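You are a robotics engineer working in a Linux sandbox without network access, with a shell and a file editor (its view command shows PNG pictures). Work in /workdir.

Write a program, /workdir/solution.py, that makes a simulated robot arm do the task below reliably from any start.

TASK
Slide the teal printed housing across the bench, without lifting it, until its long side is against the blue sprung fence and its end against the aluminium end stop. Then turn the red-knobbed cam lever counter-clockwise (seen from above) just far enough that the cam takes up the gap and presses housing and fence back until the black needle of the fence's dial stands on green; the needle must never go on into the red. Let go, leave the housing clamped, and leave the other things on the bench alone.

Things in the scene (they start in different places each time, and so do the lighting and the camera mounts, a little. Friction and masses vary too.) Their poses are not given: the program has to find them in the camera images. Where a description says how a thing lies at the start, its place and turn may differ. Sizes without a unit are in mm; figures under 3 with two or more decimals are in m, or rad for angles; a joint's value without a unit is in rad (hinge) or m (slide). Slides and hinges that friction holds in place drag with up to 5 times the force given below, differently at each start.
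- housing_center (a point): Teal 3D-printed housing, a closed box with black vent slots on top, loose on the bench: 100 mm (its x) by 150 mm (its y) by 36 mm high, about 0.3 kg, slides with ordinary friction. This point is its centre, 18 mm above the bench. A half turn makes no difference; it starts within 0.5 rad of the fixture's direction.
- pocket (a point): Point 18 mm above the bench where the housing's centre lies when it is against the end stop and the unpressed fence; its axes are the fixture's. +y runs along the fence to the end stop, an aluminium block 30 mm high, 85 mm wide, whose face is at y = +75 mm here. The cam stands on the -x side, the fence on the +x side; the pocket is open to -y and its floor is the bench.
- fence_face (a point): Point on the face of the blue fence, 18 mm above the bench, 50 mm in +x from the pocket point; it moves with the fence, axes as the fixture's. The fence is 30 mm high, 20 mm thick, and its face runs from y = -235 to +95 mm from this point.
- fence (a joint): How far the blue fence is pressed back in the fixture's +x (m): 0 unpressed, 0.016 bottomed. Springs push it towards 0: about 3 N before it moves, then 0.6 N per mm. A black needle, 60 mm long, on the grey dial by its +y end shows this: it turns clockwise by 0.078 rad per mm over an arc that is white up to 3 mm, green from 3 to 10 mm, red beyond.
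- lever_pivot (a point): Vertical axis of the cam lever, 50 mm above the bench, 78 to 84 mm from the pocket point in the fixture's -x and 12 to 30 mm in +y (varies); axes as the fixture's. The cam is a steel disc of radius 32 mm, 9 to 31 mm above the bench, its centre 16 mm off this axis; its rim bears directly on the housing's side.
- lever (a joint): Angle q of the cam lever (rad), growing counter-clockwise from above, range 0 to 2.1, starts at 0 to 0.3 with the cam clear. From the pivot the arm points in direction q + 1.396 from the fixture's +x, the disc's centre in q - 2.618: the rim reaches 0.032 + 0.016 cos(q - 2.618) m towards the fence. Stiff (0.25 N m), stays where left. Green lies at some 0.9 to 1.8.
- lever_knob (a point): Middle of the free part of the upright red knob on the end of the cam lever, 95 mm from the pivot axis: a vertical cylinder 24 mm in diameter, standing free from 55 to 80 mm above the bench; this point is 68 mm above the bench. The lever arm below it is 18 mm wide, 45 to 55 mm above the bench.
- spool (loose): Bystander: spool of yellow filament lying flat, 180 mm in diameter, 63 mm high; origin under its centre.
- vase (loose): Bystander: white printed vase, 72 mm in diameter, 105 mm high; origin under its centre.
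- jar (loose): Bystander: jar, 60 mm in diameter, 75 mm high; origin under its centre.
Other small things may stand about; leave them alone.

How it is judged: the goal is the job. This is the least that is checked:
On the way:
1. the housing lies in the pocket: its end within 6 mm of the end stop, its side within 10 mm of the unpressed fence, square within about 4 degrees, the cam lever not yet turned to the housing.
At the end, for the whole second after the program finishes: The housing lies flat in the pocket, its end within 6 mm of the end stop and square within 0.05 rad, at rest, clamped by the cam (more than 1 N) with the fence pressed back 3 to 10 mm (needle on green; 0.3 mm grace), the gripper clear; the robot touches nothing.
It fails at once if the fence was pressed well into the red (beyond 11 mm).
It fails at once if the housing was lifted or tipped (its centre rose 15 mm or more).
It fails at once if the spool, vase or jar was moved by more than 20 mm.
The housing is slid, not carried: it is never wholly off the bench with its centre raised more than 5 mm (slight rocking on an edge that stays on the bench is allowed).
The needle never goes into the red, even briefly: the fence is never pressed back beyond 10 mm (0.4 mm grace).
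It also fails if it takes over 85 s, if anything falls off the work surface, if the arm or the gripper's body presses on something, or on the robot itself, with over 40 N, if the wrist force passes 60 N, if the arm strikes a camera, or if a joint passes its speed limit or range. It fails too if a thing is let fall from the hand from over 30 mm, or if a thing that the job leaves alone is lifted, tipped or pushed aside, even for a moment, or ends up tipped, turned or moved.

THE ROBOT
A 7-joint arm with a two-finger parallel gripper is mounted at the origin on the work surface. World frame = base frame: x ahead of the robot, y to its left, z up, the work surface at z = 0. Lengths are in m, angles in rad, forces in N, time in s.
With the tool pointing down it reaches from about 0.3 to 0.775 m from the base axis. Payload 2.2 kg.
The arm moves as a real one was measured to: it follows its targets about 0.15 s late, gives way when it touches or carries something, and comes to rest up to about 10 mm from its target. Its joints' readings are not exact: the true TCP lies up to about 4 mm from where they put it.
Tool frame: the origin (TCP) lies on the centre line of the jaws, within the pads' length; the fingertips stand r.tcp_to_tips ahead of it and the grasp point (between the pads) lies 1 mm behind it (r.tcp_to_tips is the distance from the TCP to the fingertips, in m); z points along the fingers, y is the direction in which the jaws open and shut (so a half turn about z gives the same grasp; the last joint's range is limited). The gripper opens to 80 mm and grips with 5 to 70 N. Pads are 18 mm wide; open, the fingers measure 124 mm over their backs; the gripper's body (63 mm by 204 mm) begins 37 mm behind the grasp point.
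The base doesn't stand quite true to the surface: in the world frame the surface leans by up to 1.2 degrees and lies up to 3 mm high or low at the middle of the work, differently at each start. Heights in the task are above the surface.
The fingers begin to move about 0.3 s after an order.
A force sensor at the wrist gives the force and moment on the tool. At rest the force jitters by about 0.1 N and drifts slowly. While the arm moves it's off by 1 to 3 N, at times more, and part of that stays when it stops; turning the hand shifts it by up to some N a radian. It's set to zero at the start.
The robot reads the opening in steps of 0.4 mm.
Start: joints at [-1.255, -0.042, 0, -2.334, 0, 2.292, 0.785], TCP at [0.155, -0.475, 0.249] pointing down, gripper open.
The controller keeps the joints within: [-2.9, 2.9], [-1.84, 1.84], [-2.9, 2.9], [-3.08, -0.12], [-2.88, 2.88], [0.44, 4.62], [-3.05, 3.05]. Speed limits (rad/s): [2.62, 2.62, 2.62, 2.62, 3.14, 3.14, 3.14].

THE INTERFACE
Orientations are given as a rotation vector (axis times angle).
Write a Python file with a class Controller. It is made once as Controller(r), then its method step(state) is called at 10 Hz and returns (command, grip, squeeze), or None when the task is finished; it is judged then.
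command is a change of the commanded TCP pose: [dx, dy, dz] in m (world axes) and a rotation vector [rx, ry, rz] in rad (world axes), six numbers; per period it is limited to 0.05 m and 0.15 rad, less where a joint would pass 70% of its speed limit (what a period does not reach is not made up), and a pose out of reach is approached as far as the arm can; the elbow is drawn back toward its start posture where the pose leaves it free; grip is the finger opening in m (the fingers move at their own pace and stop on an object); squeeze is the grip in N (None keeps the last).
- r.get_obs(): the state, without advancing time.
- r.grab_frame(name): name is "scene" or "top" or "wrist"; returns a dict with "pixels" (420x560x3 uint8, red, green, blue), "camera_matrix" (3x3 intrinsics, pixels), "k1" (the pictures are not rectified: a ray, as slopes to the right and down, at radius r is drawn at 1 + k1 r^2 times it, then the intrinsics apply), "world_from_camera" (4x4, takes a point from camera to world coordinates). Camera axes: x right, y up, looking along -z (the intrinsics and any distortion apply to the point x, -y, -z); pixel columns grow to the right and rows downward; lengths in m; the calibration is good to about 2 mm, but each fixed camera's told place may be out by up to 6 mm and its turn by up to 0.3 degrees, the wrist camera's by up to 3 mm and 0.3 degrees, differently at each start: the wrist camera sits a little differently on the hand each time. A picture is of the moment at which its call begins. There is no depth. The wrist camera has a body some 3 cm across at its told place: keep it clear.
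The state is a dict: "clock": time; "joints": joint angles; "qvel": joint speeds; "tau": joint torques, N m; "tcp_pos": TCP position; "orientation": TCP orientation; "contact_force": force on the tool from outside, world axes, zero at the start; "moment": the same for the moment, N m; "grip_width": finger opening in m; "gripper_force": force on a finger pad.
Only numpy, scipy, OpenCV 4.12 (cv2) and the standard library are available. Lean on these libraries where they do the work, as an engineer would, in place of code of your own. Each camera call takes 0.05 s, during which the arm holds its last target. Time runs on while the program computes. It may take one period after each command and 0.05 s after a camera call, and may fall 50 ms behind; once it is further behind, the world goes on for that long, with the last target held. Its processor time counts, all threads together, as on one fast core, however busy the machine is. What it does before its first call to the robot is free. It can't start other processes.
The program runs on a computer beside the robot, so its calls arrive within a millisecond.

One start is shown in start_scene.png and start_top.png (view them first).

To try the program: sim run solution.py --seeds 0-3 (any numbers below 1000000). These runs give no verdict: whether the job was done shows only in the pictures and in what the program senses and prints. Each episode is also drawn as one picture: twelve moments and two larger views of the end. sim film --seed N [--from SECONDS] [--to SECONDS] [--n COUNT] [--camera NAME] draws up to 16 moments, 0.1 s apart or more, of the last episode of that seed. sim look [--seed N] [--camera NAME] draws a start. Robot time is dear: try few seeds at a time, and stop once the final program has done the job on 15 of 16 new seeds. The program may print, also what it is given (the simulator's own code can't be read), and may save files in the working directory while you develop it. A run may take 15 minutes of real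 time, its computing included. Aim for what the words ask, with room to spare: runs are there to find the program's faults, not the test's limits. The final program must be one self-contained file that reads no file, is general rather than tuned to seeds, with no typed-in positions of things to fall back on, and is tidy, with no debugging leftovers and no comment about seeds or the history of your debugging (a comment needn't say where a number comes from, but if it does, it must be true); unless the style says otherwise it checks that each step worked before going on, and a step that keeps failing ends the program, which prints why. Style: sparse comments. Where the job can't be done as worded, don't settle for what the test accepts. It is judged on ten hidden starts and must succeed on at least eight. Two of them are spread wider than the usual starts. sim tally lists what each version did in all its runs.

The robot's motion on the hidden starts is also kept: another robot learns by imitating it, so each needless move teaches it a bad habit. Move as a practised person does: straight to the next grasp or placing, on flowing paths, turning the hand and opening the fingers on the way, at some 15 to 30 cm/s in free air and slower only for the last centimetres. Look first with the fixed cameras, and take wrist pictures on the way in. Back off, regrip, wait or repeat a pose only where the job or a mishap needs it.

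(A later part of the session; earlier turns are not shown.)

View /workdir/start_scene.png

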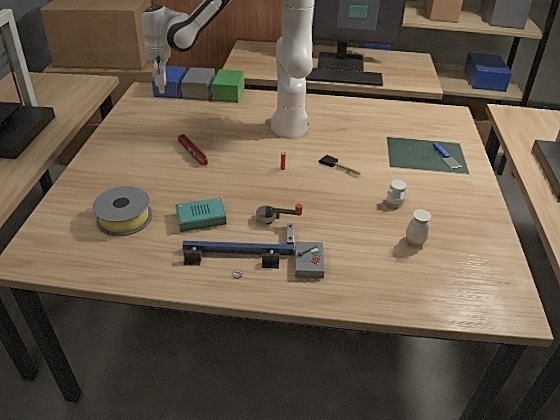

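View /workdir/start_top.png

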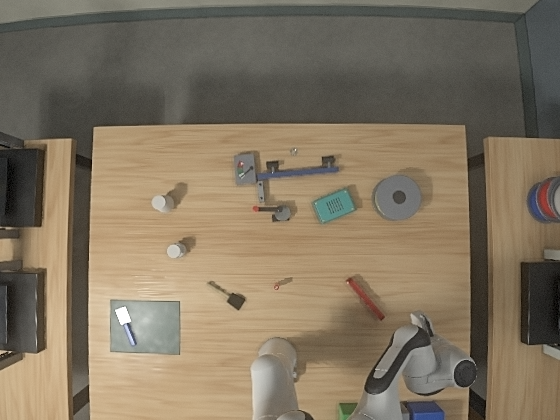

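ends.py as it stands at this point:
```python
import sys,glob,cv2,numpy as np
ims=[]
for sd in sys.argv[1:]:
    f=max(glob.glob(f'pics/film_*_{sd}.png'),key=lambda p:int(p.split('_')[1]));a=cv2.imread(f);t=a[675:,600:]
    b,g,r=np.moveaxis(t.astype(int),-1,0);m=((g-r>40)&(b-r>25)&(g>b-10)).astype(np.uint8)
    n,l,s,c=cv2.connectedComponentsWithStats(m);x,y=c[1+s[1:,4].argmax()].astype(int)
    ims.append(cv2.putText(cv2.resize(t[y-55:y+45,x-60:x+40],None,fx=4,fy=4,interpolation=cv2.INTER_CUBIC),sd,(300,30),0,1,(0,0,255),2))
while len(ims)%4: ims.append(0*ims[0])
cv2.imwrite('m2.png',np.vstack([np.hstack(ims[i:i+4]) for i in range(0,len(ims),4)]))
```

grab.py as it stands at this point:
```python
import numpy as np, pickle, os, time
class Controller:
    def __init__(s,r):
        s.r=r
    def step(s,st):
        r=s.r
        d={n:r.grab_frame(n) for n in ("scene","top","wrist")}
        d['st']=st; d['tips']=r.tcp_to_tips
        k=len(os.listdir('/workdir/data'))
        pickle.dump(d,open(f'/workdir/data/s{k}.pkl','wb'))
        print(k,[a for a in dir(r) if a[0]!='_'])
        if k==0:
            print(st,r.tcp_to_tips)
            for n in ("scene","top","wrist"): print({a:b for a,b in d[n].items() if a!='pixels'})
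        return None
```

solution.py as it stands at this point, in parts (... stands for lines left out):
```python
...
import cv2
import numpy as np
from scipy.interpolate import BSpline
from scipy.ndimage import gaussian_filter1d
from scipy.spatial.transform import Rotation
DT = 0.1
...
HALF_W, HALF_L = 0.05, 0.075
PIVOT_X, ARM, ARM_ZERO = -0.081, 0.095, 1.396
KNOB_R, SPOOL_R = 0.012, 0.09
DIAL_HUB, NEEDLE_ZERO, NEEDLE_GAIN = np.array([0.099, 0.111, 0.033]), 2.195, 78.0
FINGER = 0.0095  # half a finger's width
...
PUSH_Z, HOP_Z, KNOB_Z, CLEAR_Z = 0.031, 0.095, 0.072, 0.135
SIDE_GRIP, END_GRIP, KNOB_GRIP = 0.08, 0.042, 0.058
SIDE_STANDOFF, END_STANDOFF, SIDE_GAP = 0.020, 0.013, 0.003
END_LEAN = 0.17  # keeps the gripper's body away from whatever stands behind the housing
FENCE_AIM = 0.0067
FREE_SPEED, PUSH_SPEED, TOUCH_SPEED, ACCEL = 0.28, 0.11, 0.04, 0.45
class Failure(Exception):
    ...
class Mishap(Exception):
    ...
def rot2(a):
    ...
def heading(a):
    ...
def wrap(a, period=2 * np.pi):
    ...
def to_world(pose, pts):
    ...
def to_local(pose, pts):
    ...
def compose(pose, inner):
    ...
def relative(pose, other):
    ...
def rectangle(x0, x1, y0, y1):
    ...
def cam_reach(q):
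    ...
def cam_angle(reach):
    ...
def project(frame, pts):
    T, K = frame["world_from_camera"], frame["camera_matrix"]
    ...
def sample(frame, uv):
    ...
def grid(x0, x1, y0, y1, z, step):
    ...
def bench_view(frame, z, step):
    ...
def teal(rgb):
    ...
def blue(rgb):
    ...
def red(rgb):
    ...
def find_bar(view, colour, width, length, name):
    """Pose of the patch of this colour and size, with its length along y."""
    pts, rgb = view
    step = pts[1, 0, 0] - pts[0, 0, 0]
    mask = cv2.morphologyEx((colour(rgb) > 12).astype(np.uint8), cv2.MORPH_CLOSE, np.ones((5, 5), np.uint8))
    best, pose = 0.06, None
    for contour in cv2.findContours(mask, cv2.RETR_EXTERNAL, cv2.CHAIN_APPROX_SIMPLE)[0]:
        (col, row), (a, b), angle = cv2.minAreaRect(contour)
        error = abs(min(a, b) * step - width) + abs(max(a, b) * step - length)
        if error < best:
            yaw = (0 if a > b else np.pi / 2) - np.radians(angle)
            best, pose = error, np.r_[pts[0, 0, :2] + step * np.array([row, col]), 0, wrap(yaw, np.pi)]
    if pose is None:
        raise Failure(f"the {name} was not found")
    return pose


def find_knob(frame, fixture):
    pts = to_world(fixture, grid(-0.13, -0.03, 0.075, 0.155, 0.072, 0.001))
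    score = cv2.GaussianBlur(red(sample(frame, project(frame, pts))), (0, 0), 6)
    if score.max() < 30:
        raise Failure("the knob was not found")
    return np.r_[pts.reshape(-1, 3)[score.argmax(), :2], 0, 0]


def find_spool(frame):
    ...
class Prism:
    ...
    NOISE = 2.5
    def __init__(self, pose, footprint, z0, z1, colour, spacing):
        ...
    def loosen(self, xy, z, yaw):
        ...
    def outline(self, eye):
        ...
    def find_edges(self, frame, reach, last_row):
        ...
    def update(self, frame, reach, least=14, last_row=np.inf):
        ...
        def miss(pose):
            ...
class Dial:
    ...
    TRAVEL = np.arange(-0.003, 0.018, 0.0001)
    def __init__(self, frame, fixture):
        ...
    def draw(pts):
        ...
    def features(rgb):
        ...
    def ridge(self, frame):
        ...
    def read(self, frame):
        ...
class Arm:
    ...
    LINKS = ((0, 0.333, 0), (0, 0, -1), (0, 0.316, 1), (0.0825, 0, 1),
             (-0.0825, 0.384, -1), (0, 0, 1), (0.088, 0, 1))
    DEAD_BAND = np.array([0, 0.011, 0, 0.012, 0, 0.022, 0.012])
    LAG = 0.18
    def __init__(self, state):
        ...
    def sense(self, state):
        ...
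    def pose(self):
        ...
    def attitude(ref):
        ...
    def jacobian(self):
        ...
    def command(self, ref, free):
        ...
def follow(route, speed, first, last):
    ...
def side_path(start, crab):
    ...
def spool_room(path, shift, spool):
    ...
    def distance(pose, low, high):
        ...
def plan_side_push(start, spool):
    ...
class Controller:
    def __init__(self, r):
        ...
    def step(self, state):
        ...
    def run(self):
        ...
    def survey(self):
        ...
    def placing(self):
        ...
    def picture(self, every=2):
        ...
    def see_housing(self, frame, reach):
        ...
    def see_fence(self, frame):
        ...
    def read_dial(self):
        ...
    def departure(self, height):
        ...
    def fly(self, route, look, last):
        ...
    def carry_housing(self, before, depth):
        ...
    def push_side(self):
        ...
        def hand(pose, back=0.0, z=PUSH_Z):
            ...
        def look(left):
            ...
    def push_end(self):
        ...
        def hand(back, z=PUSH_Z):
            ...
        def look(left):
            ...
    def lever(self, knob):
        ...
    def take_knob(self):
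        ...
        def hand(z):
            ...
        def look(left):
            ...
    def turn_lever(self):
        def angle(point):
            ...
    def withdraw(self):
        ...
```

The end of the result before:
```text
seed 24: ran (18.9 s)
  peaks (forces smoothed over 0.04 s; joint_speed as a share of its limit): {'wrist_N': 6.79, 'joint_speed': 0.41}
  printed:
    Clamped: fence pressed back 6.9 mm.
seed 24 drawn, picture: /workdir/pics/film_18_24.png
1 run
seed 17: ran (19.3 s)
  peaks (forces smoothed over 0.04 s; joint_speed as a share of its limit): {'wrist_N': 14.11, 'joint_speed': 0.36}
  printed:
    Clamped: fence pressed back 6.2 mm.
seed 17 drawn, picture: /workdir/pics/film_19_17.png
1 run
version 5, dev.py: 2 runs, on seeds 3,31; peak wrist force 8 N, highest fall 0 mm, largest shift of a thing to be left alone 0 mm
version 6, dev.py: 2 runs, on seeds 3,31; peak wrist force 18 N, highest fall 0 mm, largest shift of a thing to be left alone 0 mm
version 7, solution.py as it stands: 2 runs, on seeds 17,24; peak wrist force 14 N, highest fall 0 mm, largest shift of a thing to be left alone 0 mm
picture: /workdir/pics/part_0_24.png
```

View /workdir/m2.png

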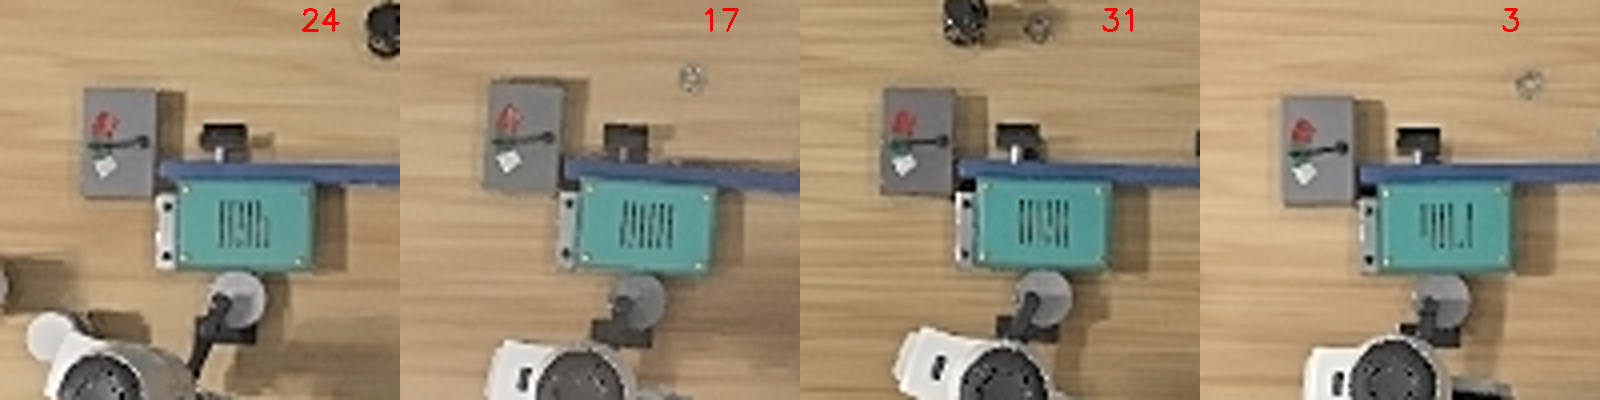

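```bash
cd /workdir; sim run solution.py --seeds 100-107 | grep -v -e drawn -e printed | sed 's/(forces.*limit)//'; python3 ends.py $(seq 100 107); sim tally | tail -1
```

View /workdir/m2.png

```text
seed 100: ran (18.55 s)
  peaks : {'wrist_N': 8.93, 'joint_speed': 0.42}
    Clamped: fence pressed back 7.0 mm.
seed 101: ran (19.55 s)
  peaks : {'wrist_N': 14.83, 'joint_speed': 0.37}
    Clamped: fence pressed back 5.8 mm.
seed 102: ran (18.45 s)
  peaks : {'wrist_N': 7.39, 'joint_speed': 0.4}
    Clamped: fence pressed back 6.3 mm.
seed 103: ran (18.8 s)
  peaks : {'wrist_N': 15.8, 'joint_speed': 0.38}
    Clamped: fence pressed back 6.2 mm.
seed 104: ran (18.6 s)
  peaks : {'wrist_N': 17.36, 'joint_speed': 0.41}
    Clamped: fence pressed back 6.4 mm.
seed 105: ran (20.35 s)
  peaks : {'wrist_N': 16.99, 'joint_speed': 0.4}
    Clamped: fence pressed back 6.6 mm.
seed 106: ran (19.05 s)
  peaks : {'wrist_N': 15.77, 'joint_speed': 0.37}
    Clamped: fence pressed back 6.4 mm.
seed 107: ran (18.8 s)
  peaks : {'wrist_N': 9.38, 'joint_speed': 0.37}
    Clamped: fence pressed back 6.1 mm.
8 run
version 7, solution.py as it stands: 10 runs, on seeds 17,24,100-107; peak wrist force 17 N, highest fall 0 mm, largest shift of a thing to be left alone 0 mm
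```

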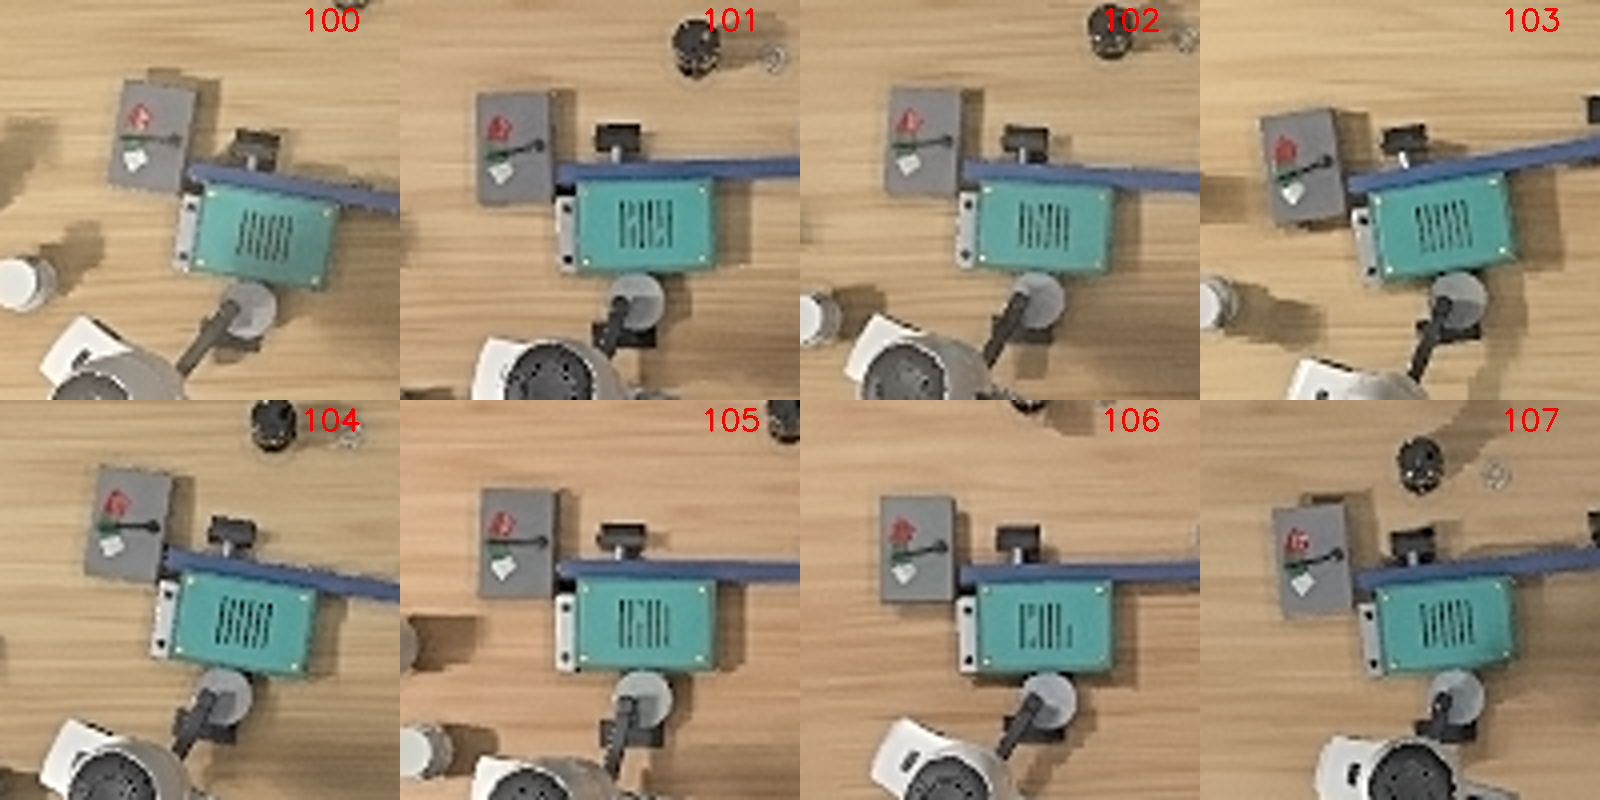

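```bash
cd /workdir; cat > t8.py <<'E'
from solution import *
rng=np.random.default_rng(0)
def d(pose,sp,lo,hi):
    p=to_local(pose,sp)[:2];return np.linalg.norm(p-np.clip(p,lo,hi))-.09
for w in (1,1.3):
  U=lambda a,b:(a+b)/2+w*(b-a)/2*rng.uniform(-1,1)
  rooms=[];far=0
  while len(rooms)<1500:
    F=np.array([U(.52,.67),U(-.04,.22),0,U(-.2,.2)]);H=np.array([U(-.1,-.047),U(-.25,-.175),0,U(-.5,.5)])
    sp=to_local(F,[U(.57,.65),U(-.5,-.4),0])
    if d(H,sp,[-.05,-.075],[.05,.075])<.025 or d(np.zeros(4),sp,[.05,-.235],[.12,.1])<.025: continue
    try:
        p,s=plan_side_push(H,sp);rooms.append(spool_room(p,s,sp));far+=np.linalg.norm(to_world(F,p[-1,:3]+[0,-.1,0]))>.775
    except Failure: rooms.append(-1)
  r=np.array(rooms);print(w,'no plan %.1f%%'%(100*(r<0).mean()),'room<10mm %.1f%%'%(100*(r<.01).mean()),'beyond reach',far)
E
python3 t8.py
```

```text
1 no plan 0.5% room<10mm 0.7% beyond reach 1
1.3 no plan 0.5% room<10mm 1.2% beyond reach 21
```

```bash
cd /workdir; sim run solution.py --seeds 108-115 | grep -v -e drawn -e printed | sed 's/(forces.*limit)//'; python3 ends.py $(seq 108 115); sim tally | tail -1; sed -n '/^class Controller/,$p' solution.py | grep -n "#"; grep -nE "open\(|pickle|seed|dbg" solution.py; wc -l solution.py
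```

View /workdir/m2.png

```text
seed 108: ran (19.5 s)
  peaks : {'wrist_N': 15.97, 'joint_speed': 0.42}
    Clamped: fence pressed back 6.0 mm.
seed 109: ran (18.55 s)
  peaks : {'wrist_N': 11.85, 'joint_speed': 0.41}
    Clamped: fence pressed back 5.8 mm.
seed 110: ran (19.4 s)
  peaks : {'wrist_N': 10.6, 'joint_speed': 0.46}
    Clamped: fence pressed back 6.0 mm.
seed 111: ran (19.4 s)
  peaks : {'wrist_N': 10.68, 'joint_speed': 0.38}
    Clamped: fence pressed back 6.5 mm.
seed 112: ran (19.35 s)
  peaks : {'wrist_N': 8.68, 'joint_speed': 0.43}
    Clamped: fence pressed back 5.9 mm.
seed 113: ran (18.8 s)
  peaks : {'wrist_N': 19.07, 'joint_speed': 0.34}
    Clamped: fence pressed back 6.3 mm.
seed 114: ran (19.3 s)
  peaks : {'wrist_N': 8.83, 'joint_speed': 0.38}
    Clamped: fence pressed back 5.9 mm.
seed 115: ran (1.4 s)
  peaks : {'wrist_N': 0.05, 'joint_speed': 0.0}
    Stopped: the knob was not found
8 run
version 7, solution.py as it stands: 18 runs, on seeds 17,24,100-115; peak wrist force 19 N, highest fall 0 mm, largest shift of a thing to be left alone 0 mm
52:    # Looking
99:    # Moving
141:            # The top camera's relative placing is kept, and shifted to where the wrist camera sees the housing.
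212:            # Steer the housing up to the fence, but keep the finger off it.
235:        # The jaws close along the knob's path, unless the last joint would then run out of range.
286:                    # The gap that the cam had to take up; only a lower bound until the needle moves.
300:            # Off the knob's path the hand gives way to the force.
311:            # Let the arm's spring go slack before the fingers part.
727 solution.py
Traceback (most recent call last):
  File "/workdir/ends.py", line 4, in <module>
    f=max(glob.glob(f'pics/film_*_{sd}.png'),key=lambda p:int(p.split('_')[1]));a=cv2.imread(f);t=a[675:,600:]
ValueError: max() iterable argument is empty
```

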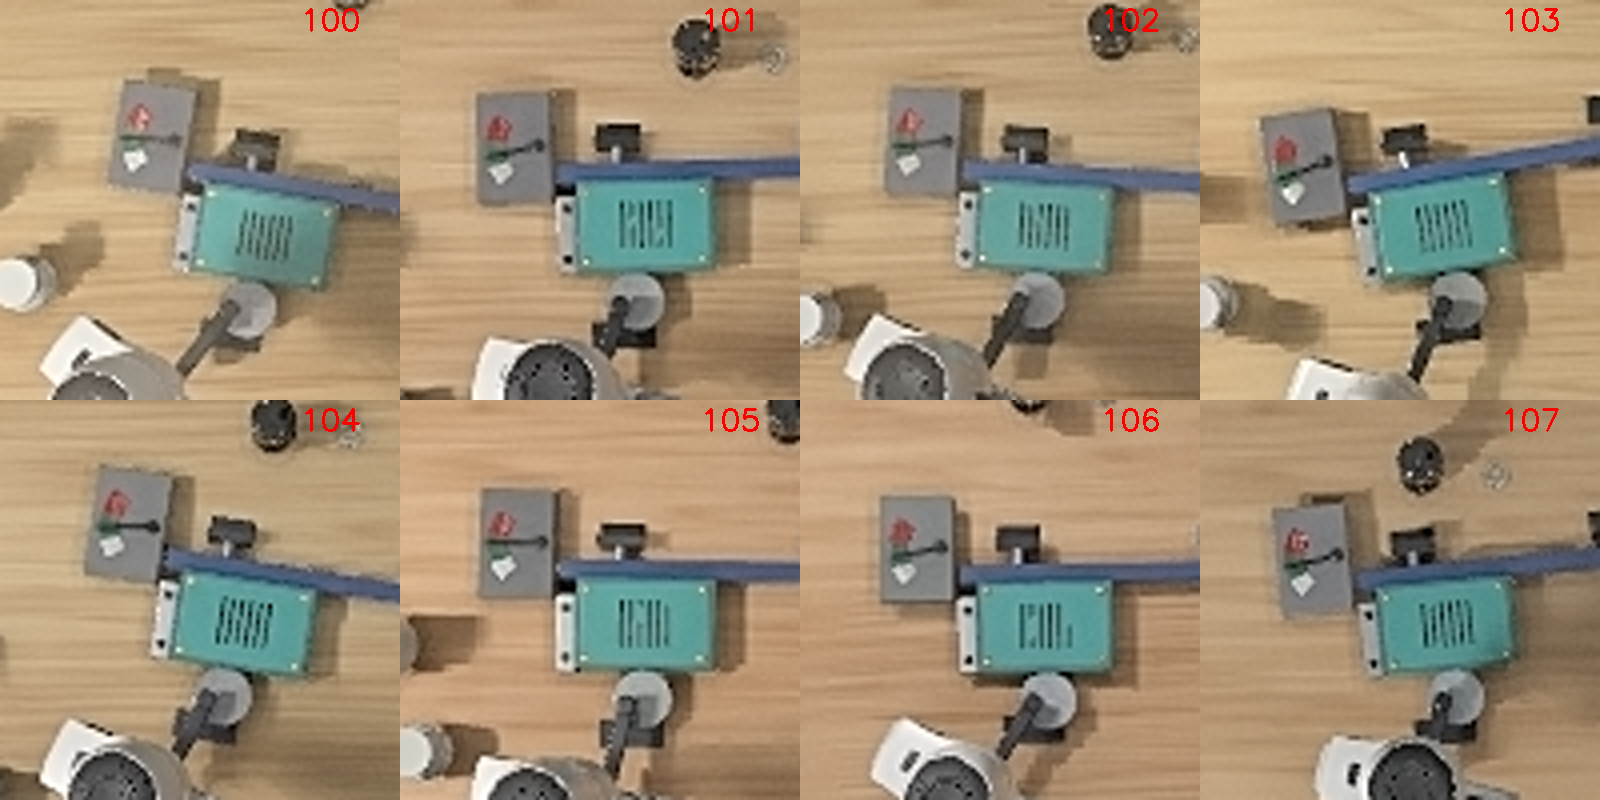

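```bash
cd /workdir; python3 ends.py $(seq 108 114); sim run grab.py --seeds 115 | head -5; ls data | tail -30 | tr '\n' ' '; python3 -c "
from solution import *
import pickle,glob,os
d=pickle.load(open(max(glob.glob('data/s*.pkl'),key=os.path.getmtime),'rb'))
v=bench_view(d['top'],.028,.003);print(find_bar(v,blue,.02,.33,''),find_bar(v,teal,.1,.15,''))
p=grid(.35,.85,-.3,.4,.06,.0008)[::-1,::-1]
cv2.imwrite('m.png',np.hstack([sample(d[n],project(d[n],p)) for n in ('top','scene')])[:,:,::-1].astype(np.uint8))
"
```

View /workdir/m.png

View /workdir/m2.png

```text
seed 115: ran (1.45 s)
  peaks (forces smoothed over 0.04 s; joint_speed as a share of its limit): {'wrist_N': 0.05, 'joint_speed': 0.0}
  printed:
    17 ['Unreachable', 'get_obs', 'grab_frame', 'tcp_to_tips']
1 run
e8.pkl r10.pkl r11.pkl r12.pkl r13.pkl r14.pkl r15.pkl r16.pkl r9.pkl s0.pkl s1.pkl s17.pkl s2.pkl s3.pkl s4.pkl s5.pkl s6.pkl s7.pkl [0.61023361 0.07949777 0.         0.13255152] [ 0.48153844 -0.08830772  0.         -0.19739556]
```

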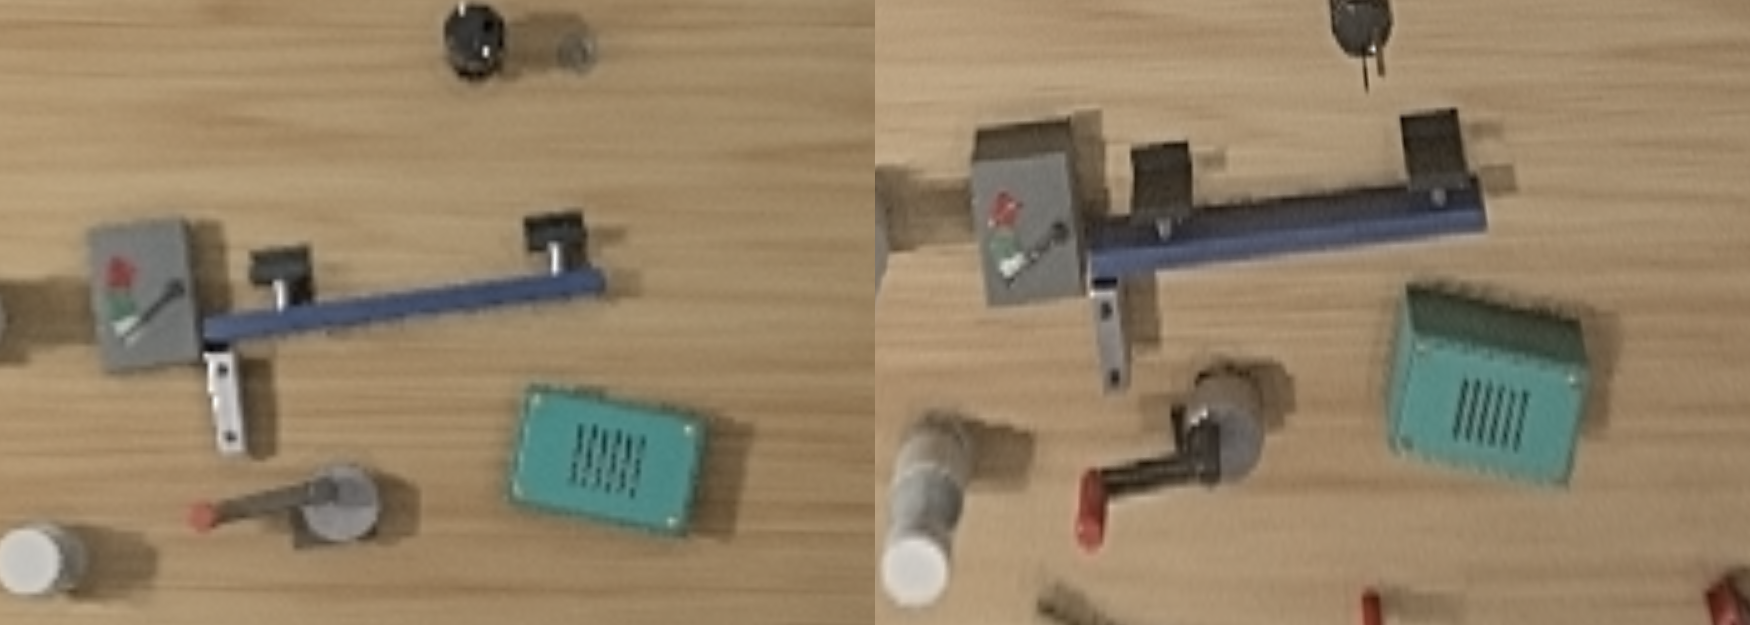

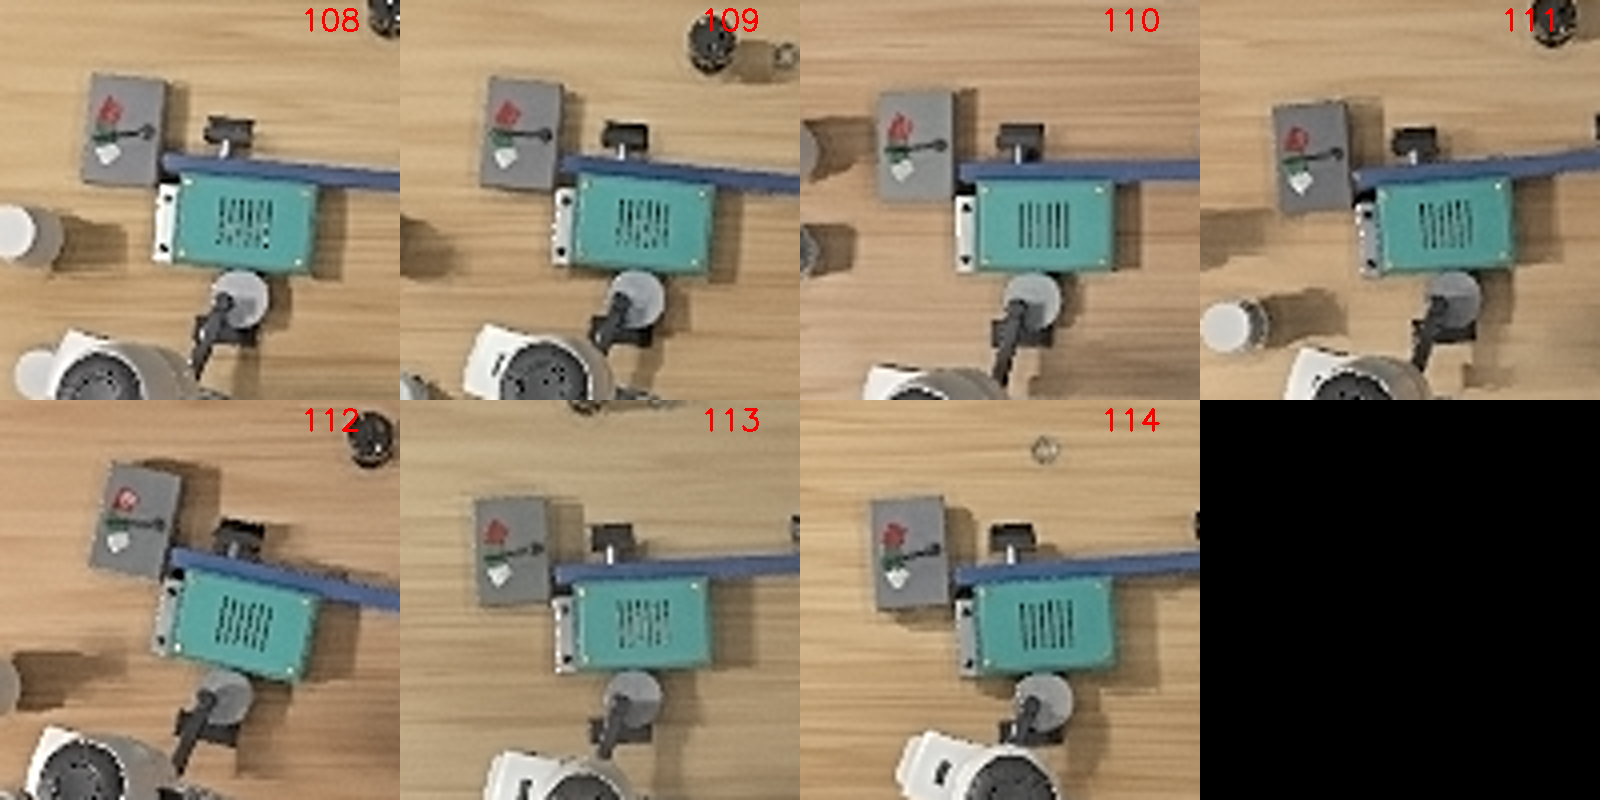

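```bash
cd /workdir; cat > t9.py <<'E'
import solution
from solution import *
import pickle
S=[pickle.load(open(f'data/s{k}.pkl','rb')) for k in list(range(8))+[17]]
S+=[dict(top=dict(S[4]['top'],pixels=cv2.imread(l.strip())[:,:,::-1].copy())) for l in open('looks.txt')]
for d in S:
    f=d['top'];v=bench_view(f,.028,.003);bar=find_bar(v,blue,.02,.33,'');F=compose(bar,[-.06,.07,0,0])
    P=Prism(F,rectangle(.05,.07,-.235,.095),.012,.03,blue,.004);P.loosen(.01,1e-4,.05);ok=P.update(f,4);F=P.pose
    pts=to_world(F,grid(-0.13, -0.03, 0.075, 0.155, 0.072, 0.001));sc=cv2.GaussianBlur(red(sample(f,project(f,pts))),(0,0),6)
    far=np.linalg.norm(pts-pts.reshape(-1,3)[sc.argmax()],axis=-1)>.025
    b=np.median(blue(sample(f,project(f,to_world(F,grid(.057,.063,-.22,.08,.03,.002))))))
    dl=[(n,bool(x.usable),'%.2f'%x.ridge(d[n]).max()) for n in d if n in('top','scene') for x in [Dial(d[n],F)]]
    print(ok,'peak %.0f median %.0f rest %.0f blue %.0f'%(sc.max(),np.median(sc),sc[far].max(),b),dl)
E
python3 t9.py
```

```text
True peak 57 median 3 rest 8 blue 37 [('scene', True, '0.53'), ('top', True, '0.44')]
True peak 53 median -5 rest 4 blue 30 [('scene', True, '0.60'), ('top', True, '0.43')]
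True peak 48 median -2 rest 5 blue 25 [('scene', True, '0.42'), ('top', True, '0.49')]
True peak 47 median -5 rest 3 blue 28 [('scene', True, '0.52'), ('top', True, '0.47')]
True peak 52 median -0 rest 5 blue 28 [('scene', True, '0.30'), ('top', True, '0.44')]
True peak 50 median -3 rest 4 blue 35 [('scene', True, '0.46'), ('top', True, '0.39')]
True peak 57 median -3 rest 7 blue 32 [('scene', True, '0.36'), ('top', True, '0.39')]
True peak 45 median -1 rest 6 blue 19 [('scene', True, '0.51'), ('top', True, '0.38')]
True peak 29 median -6 rest 0 blue 24 [('scene', True, '0.17'), ('top', True, '0.39')]
True peak 38 median -5 rest 1 blue 26 [('top', True, '0.37')]
True peak 45 median -2 rest 5 blue 27 [('top', True, '0.45')]
True peak 52 median -3 rest 5 blue 29 [('top', True, '0.15')]
True peak 47 median -2 rest 6 blue 23 [('top', True, '0.34')]
True peak 56 median -6 rest 5 blue 32 [('top', True, '0.34')]
True peak 45 median -5 rest 2 blue 21 [('top', True, '0.28')]
True peak 47 median -6 rest 4 blue 33 [('top', True, '0.39')]
True peak 47 median -3 rest 4 blue 22 [('top', True, '0.33')]
True peak 50 median -7 rest 3 blue 30 [('top', True, '0.40')]
True peak 40 median 0 rest 5 blue 25 [('top', True, '0.30')]
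True peak 48 median -4 rest 2 blue 27 [('top', True, '0.44')]
True peak 39 median -1 rest 5 blue 26 [('top', True, '0.30')]
True peak 56 median -3 rest 6 blue 31 [('top', True, '0.42')]
True peak 46 median -6 rest 3 blue 29 [('top', True, '0.44')]
True peak 46 median -5 rest 4 blue 26 [('top', True, '0.39')]
True peak 45 median 3 rest 7 blue 20 [('top', True, '0.32')]
True peak 49 median -5 rest 3 blue 24 [('top', True, '0.40')]
True peak 52 median -6 rest 4 blue 27 [('top', True, '0.50')]
True peak 55 median -9 rest 2 blue 26 [('top', True, '0.39')]
True peak 57 median -5 rest 3 blue 29 [('top', True, '0.45')]
True peak 48 median -9 rest -1 blue 28 [('top', True, '0.31')]
True peak 51 median -8 rest 4 blue 26 [('top', True, '0.45')]
True peak 50 median -4 rest 5 blue 28 [('top', True, '0.44')]
True peak 46 median -4 rest 5 blue 29 [('top', True, '0.47')]
```

```bash
cd /workdir; cp solution.py old.py; python3 - <<'E'
s=open('solution.py').read()
def R(a,b):
    global s
    assert a in s,a
    s=s.replace(a,b)
R("if score.max() < 30:","if score.max() < np.median(score) + 16:")
R("""    mask = cv2.morphologyEx((colour(rgb) > 12).astype(np.uint8), cv2.MORPH_CLOSE, np.ones((5, 5), np.uint8))
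    best, pose = 0.06, None
    for contour in cv2.findContours(mask, cv2.RETR_EXTERNAL, cv2.CHAIN_APPROX_SIMPLE)[0]:
""","""    score, contours = colour(rgb), []
    for level in (4, 12, 20):
        mask = cv2.morphologyEx((score > level).astype(np.uint8), cv2.MORPH_CLOSE, np.ones((5, 5), np.uint8))
        contours += cv2.findContours(mask, cv2.RETR_EXTERNAL, cv2.CHAIN_APPROX_SIMPLE)[0]
    best, pose = 0.06, None
    for contour in contours:
""")
open('solution.py','w').write(s)
E
cat > t10.py <<'E'
import solution,old,pickle,cv2,numpy as np,time
np.set_printoptions(precision=1,suppress=True)
S=[pickle.load(open(f'data/s{k}.pkl','rb')) for k in range(8)]
S+=[dict(top=dict(S[4]['top'],pixels=cv2.imread(l.strip())[:,:,::-1].copy()),scene=S[4]['scene']) for l in open('looks.txt')]
class Rb:
    def grab_frame(s,n):return s.d[n]
def sv(m,d,gain=(1,1,1)):
    r=Rb();r.d={n:dict(d[n],pixels=np.clip(d[n]['pixels']*np.array(gain),0,255).astype(np.uint8)) for n in('top','scene')};c=m.Controller(r)
    try:c.survey()
    except m.Failure as e: return None
    return np.r_[c.placing()[[0,1,3]],c.fence.pose[[0,1,3]],c.knob_place[:2]]*1e3
base=[sv(old,d) for d in S]
for g in ((1,1,1),(.65,.65,.65),(1.05,1,.92),(.93,1,1.1),(1.25,1.25,1.25)):
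  for m in (old,solution):
    o=[sv(m,d,g) for d in S];print(g,m.__name__,'fails',sum(x is None for x in o),np.abs([x-b for x,b in zip(o,base) if x is not None]).max(0))
E
python3 t10.py
```

```text
(1, 1, 1) old fails 0 [0. 0. 0. 0. 0. 0. 0. 0.]
(1, 1, 1) solution fails 0 [ 0.1  0.4 13.2  0.1  0.4  0.9  0.   1. ]
(0.65, 0.65, 0.65) old fails 8 [0.6 1.6 6.2 0.4 1.4 4.  1.  2. ]
(0.65, 0.65, 0.65) solution fails 0 [ 0.5  2.3 16.1  0.6  2.1  3.3  1.   2. ]
(1.05, 1, 0.92) old fails 4 [ 0.5  3.1 12.8  1.4  2.8  7.3  2.   3. ]
(1.05, 1, 0.92) solution fails 0 [ 0.6  6.7 12.5  1.3  6.4  7.5  2.   6. ]
(0.93, 1, 1.1) old fails 18 [1.2 2.6 5.8 1.5 2.4 4.9 2.  3. ]
(0.93, 1, 1.1) solution fails 0 [ 1.6  3.  13.6  1.6  2.7  5.1  2.   3. ]
(1.25, 1.25, 1.25) old fails 0 [ 0.2  2.1 13.   0.4  2.   1.3  1.   2. ]
(1.25, 1.25, 1.25) solution fails 0 [ 0.3  1.7 16.6  0.2  1.8  1.2  1.   2. ]
```

```bash
cd /workdir; sim run solution.py --seeds 115-123 | grep -v -e drawn -e printed | sed 's/(forces.*limit)//'; python3 ends.py $(seq 115 123)
```

View /workdir/m2.png

```text
seed 115: ran (20.05 s)
  peaks : {'wrist_N': 20.43, 'joint_speed': 0.39}
    Clamped: fence pressed back 6.0 mm.
seed 116: ran (19.7 s)
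  peaks : {'wrist_N': 6.6, 'joint_speed': 0.4}
    Clamped: fence pressed back 7.7 mm.
seed 117: ran (19.1 s)
  peaks : {'wrist_N': 6.53, 'joint_speed': 0.4}
    Clamped: fence pressed back 5.8 mm.
seed 118: ran (19.05 s)
  peaks : {'wrist_N': 6.82, 'joint_speed': 0.42}
    Clamped: fence pressed back 5.9 mm.
seed 119: ran (18.65 s)
  peaks : {'wrist_N': 13.1, 'joint_speed': 0.39}
    Clamped: fence pressed back 6.3 mm.
seed 120: ran (18.05 s)
  peaks : {'wrist_N': 13.04, 'joint_speed': 0.37}
    Clamped: fence pressed back 5.7 mm.
seed 121: ran (20.1 s)
  peaks : {'wrist_N': 17.6, 'joint_speed': 0.38}
    Clamped: fence pressed back 6.9 mm.
seed 122: ran (18.4 s)
  peaks : {'wrist_N': 9.69, 'joint_speed': 0.4}
    Clamped: fence pressed back 6.6 mm.
seed 123: ran (18.8 s)
  peaks : {'wrist_N': 7.04, 'joint_speed': 0.41}
    Clamped: fence pressed back 6.0 mm.
9 run
```

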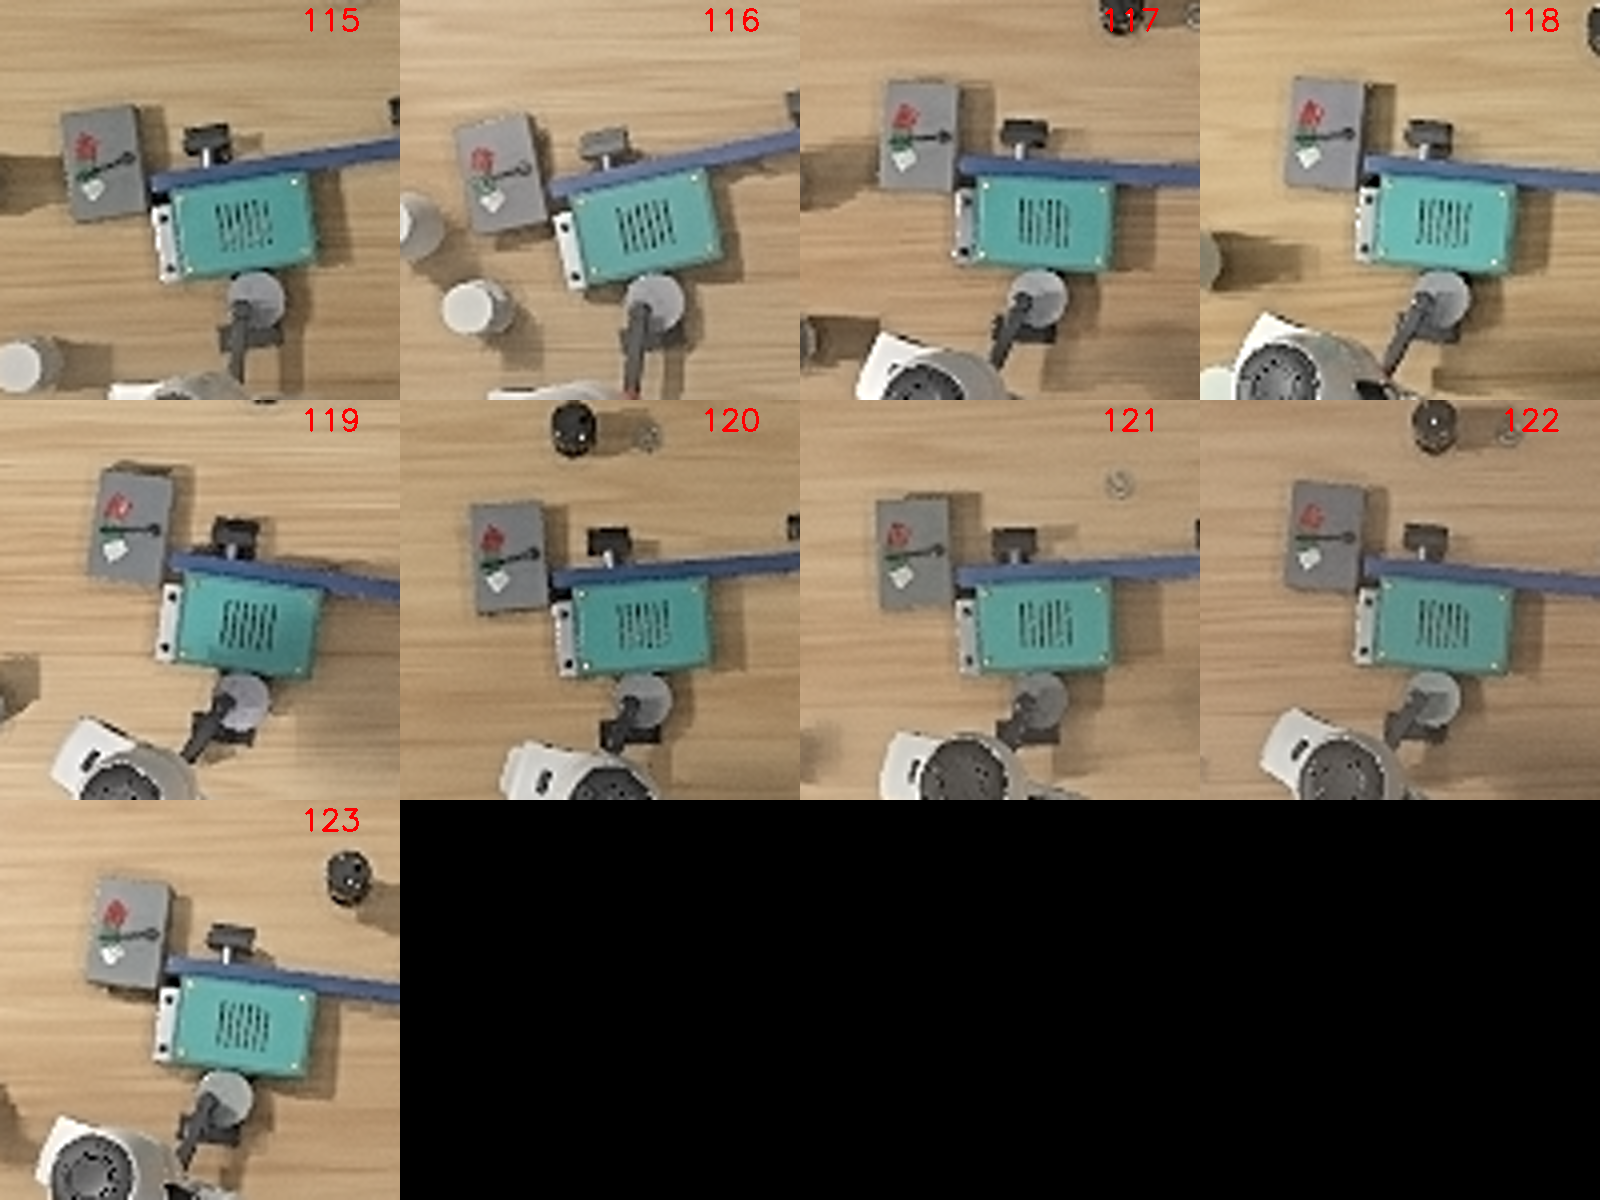

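```bash
cd /workdir; sim run solution.py --seeds 124-131 | grep -v -e drawn -e printed | sed 's/(forces.*limit)//'; python3 ends.py $(seq 124 131); sim tally
```

View /workdir/m2.png

```text
seed 124: ran (19.45 s)
  peaks : {'wrist_N': 7.1, 'joint_speed': 0.38}
    Clamped: fence pressed back 5.9 mm.
seed 125: ran (19.65 s)
  peaks : {'wrist_N': 8.27, 'joint_speed': 0.4}
    Clamped: fence pressed back 6.2 mm.
seed 126: ran (20.05 s)
  peaks : {'wrist_N': 9.25, 'joint_speed': 0.39}
    Clamped: fence pressed back 6.3 mm.
seed 127: ran (19.95 s)
  peaks : {'wrist_N': 22.39, 'joint_speed': 0.37}
    Clamped: fence pressed back 6.2 mm.
seed 128: ran (19.7 s)
  peaks : {'wrist_N': 9.21, 'joint_speed': 0.4}
    Clamped: fence pressed back 5.7 mm.
seed 129: ran (19.55 s)
  peaks : {'wrist_N': 11.96, 'joint_speed': 0.35}
    Clamped: fence pressed back 6.1 mm.
seed 130: ran (19.5 s)
  peaks : {'wrist_N': 7.82, 'joint_speed': 0.39}
    Clamped: fence pressed back 6.9 mm.
seed 131: ran (18.55 s)
  peaks : {'wrist_N': 12.05, 'joint_speed': 0.4}
    Clamped: fence pressed back 6.2 mm.
8 run
version 1, grab.py: 9 runs, on seeds 0-7,115; peak wrist force 0 N, highest fall 0 mm, largest shift of a thing to be left alone 0 mm
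version 2, exp1.py: 1 runs, on seeds 0; peak wrist force 20 N, highest fall 0 mm, largest shift of a thing to be left alone 0 mm
version 3, dev.py: 1 runs, on seeds 0; peak wrist force 13 N, highest fall 0 mm, largest shift of a thing to be left alone 0 mm
version 4, dev.py: 3 runs, on seeds 3,25,31; peak wrist force 12 N, highest fall 0 mm, largest shift of a thing to be left alone 0 mm
version 5, dev.py: 2 runs, on seeds 3,31; peak wrist force 8 N, highest fall 0 mm, largest shift of a thing to be left alone 0 mm
version 6, dev.py: 2 runs, on seeds 3,31; peak wrist force 18 N, highest fall 0 mm, largest shift of a thing to be left alone 0 mm
version 7, solution.py: 18 runs, on seeds 17,24,100-115; peak wrist force 19 N, highest fall 0 mm, largest shift of a thing to be left alone 0 mm
version 8, solution.py as it stands: 17 runs, on seeds 115-131; peak wrist force 22 N, highest fall 0 mm, largest shift of a thing to be left alone 0 mm
```

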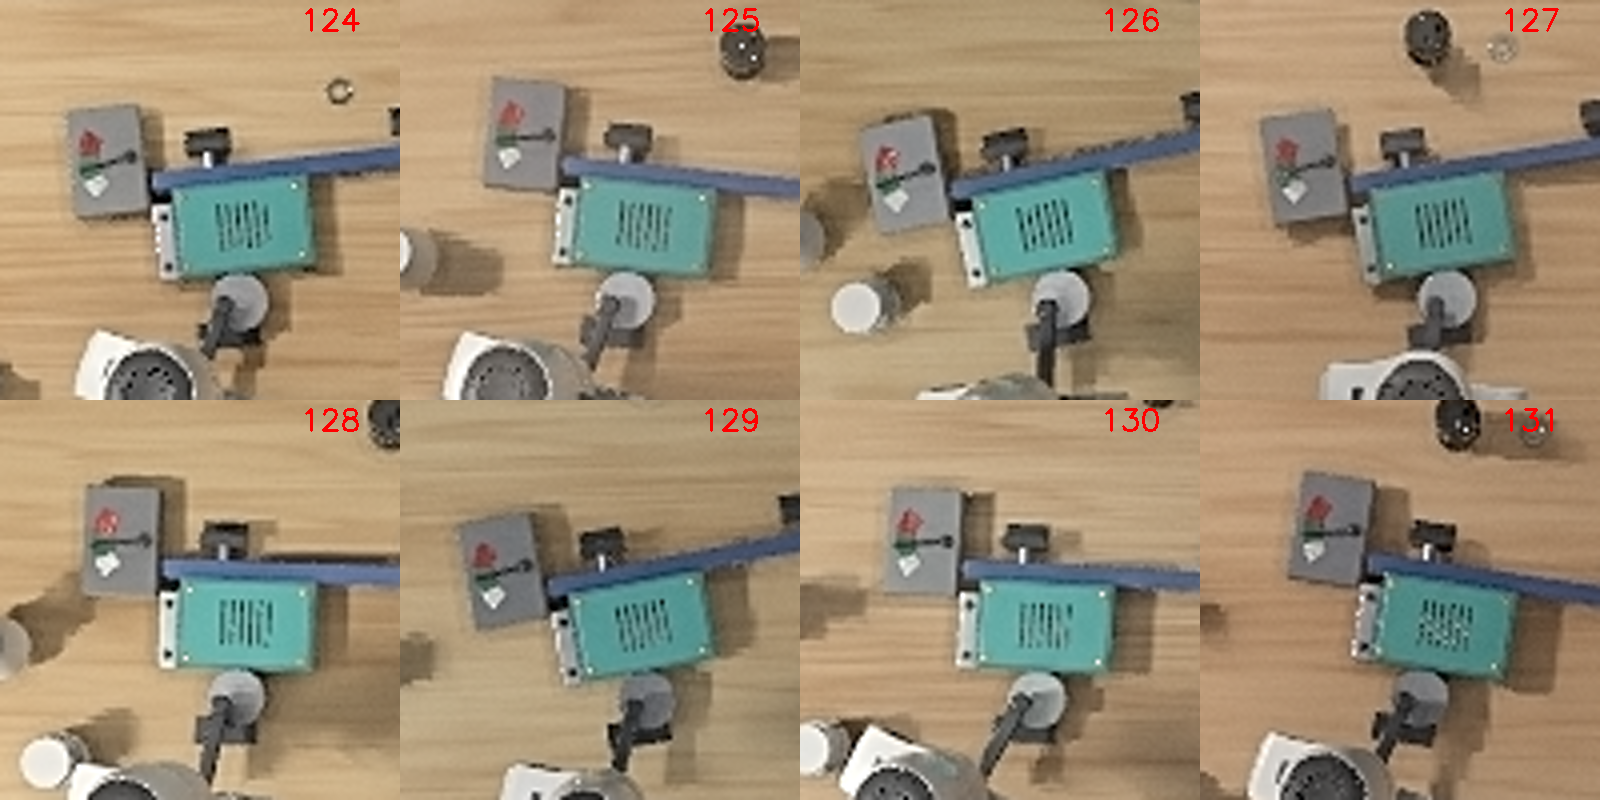

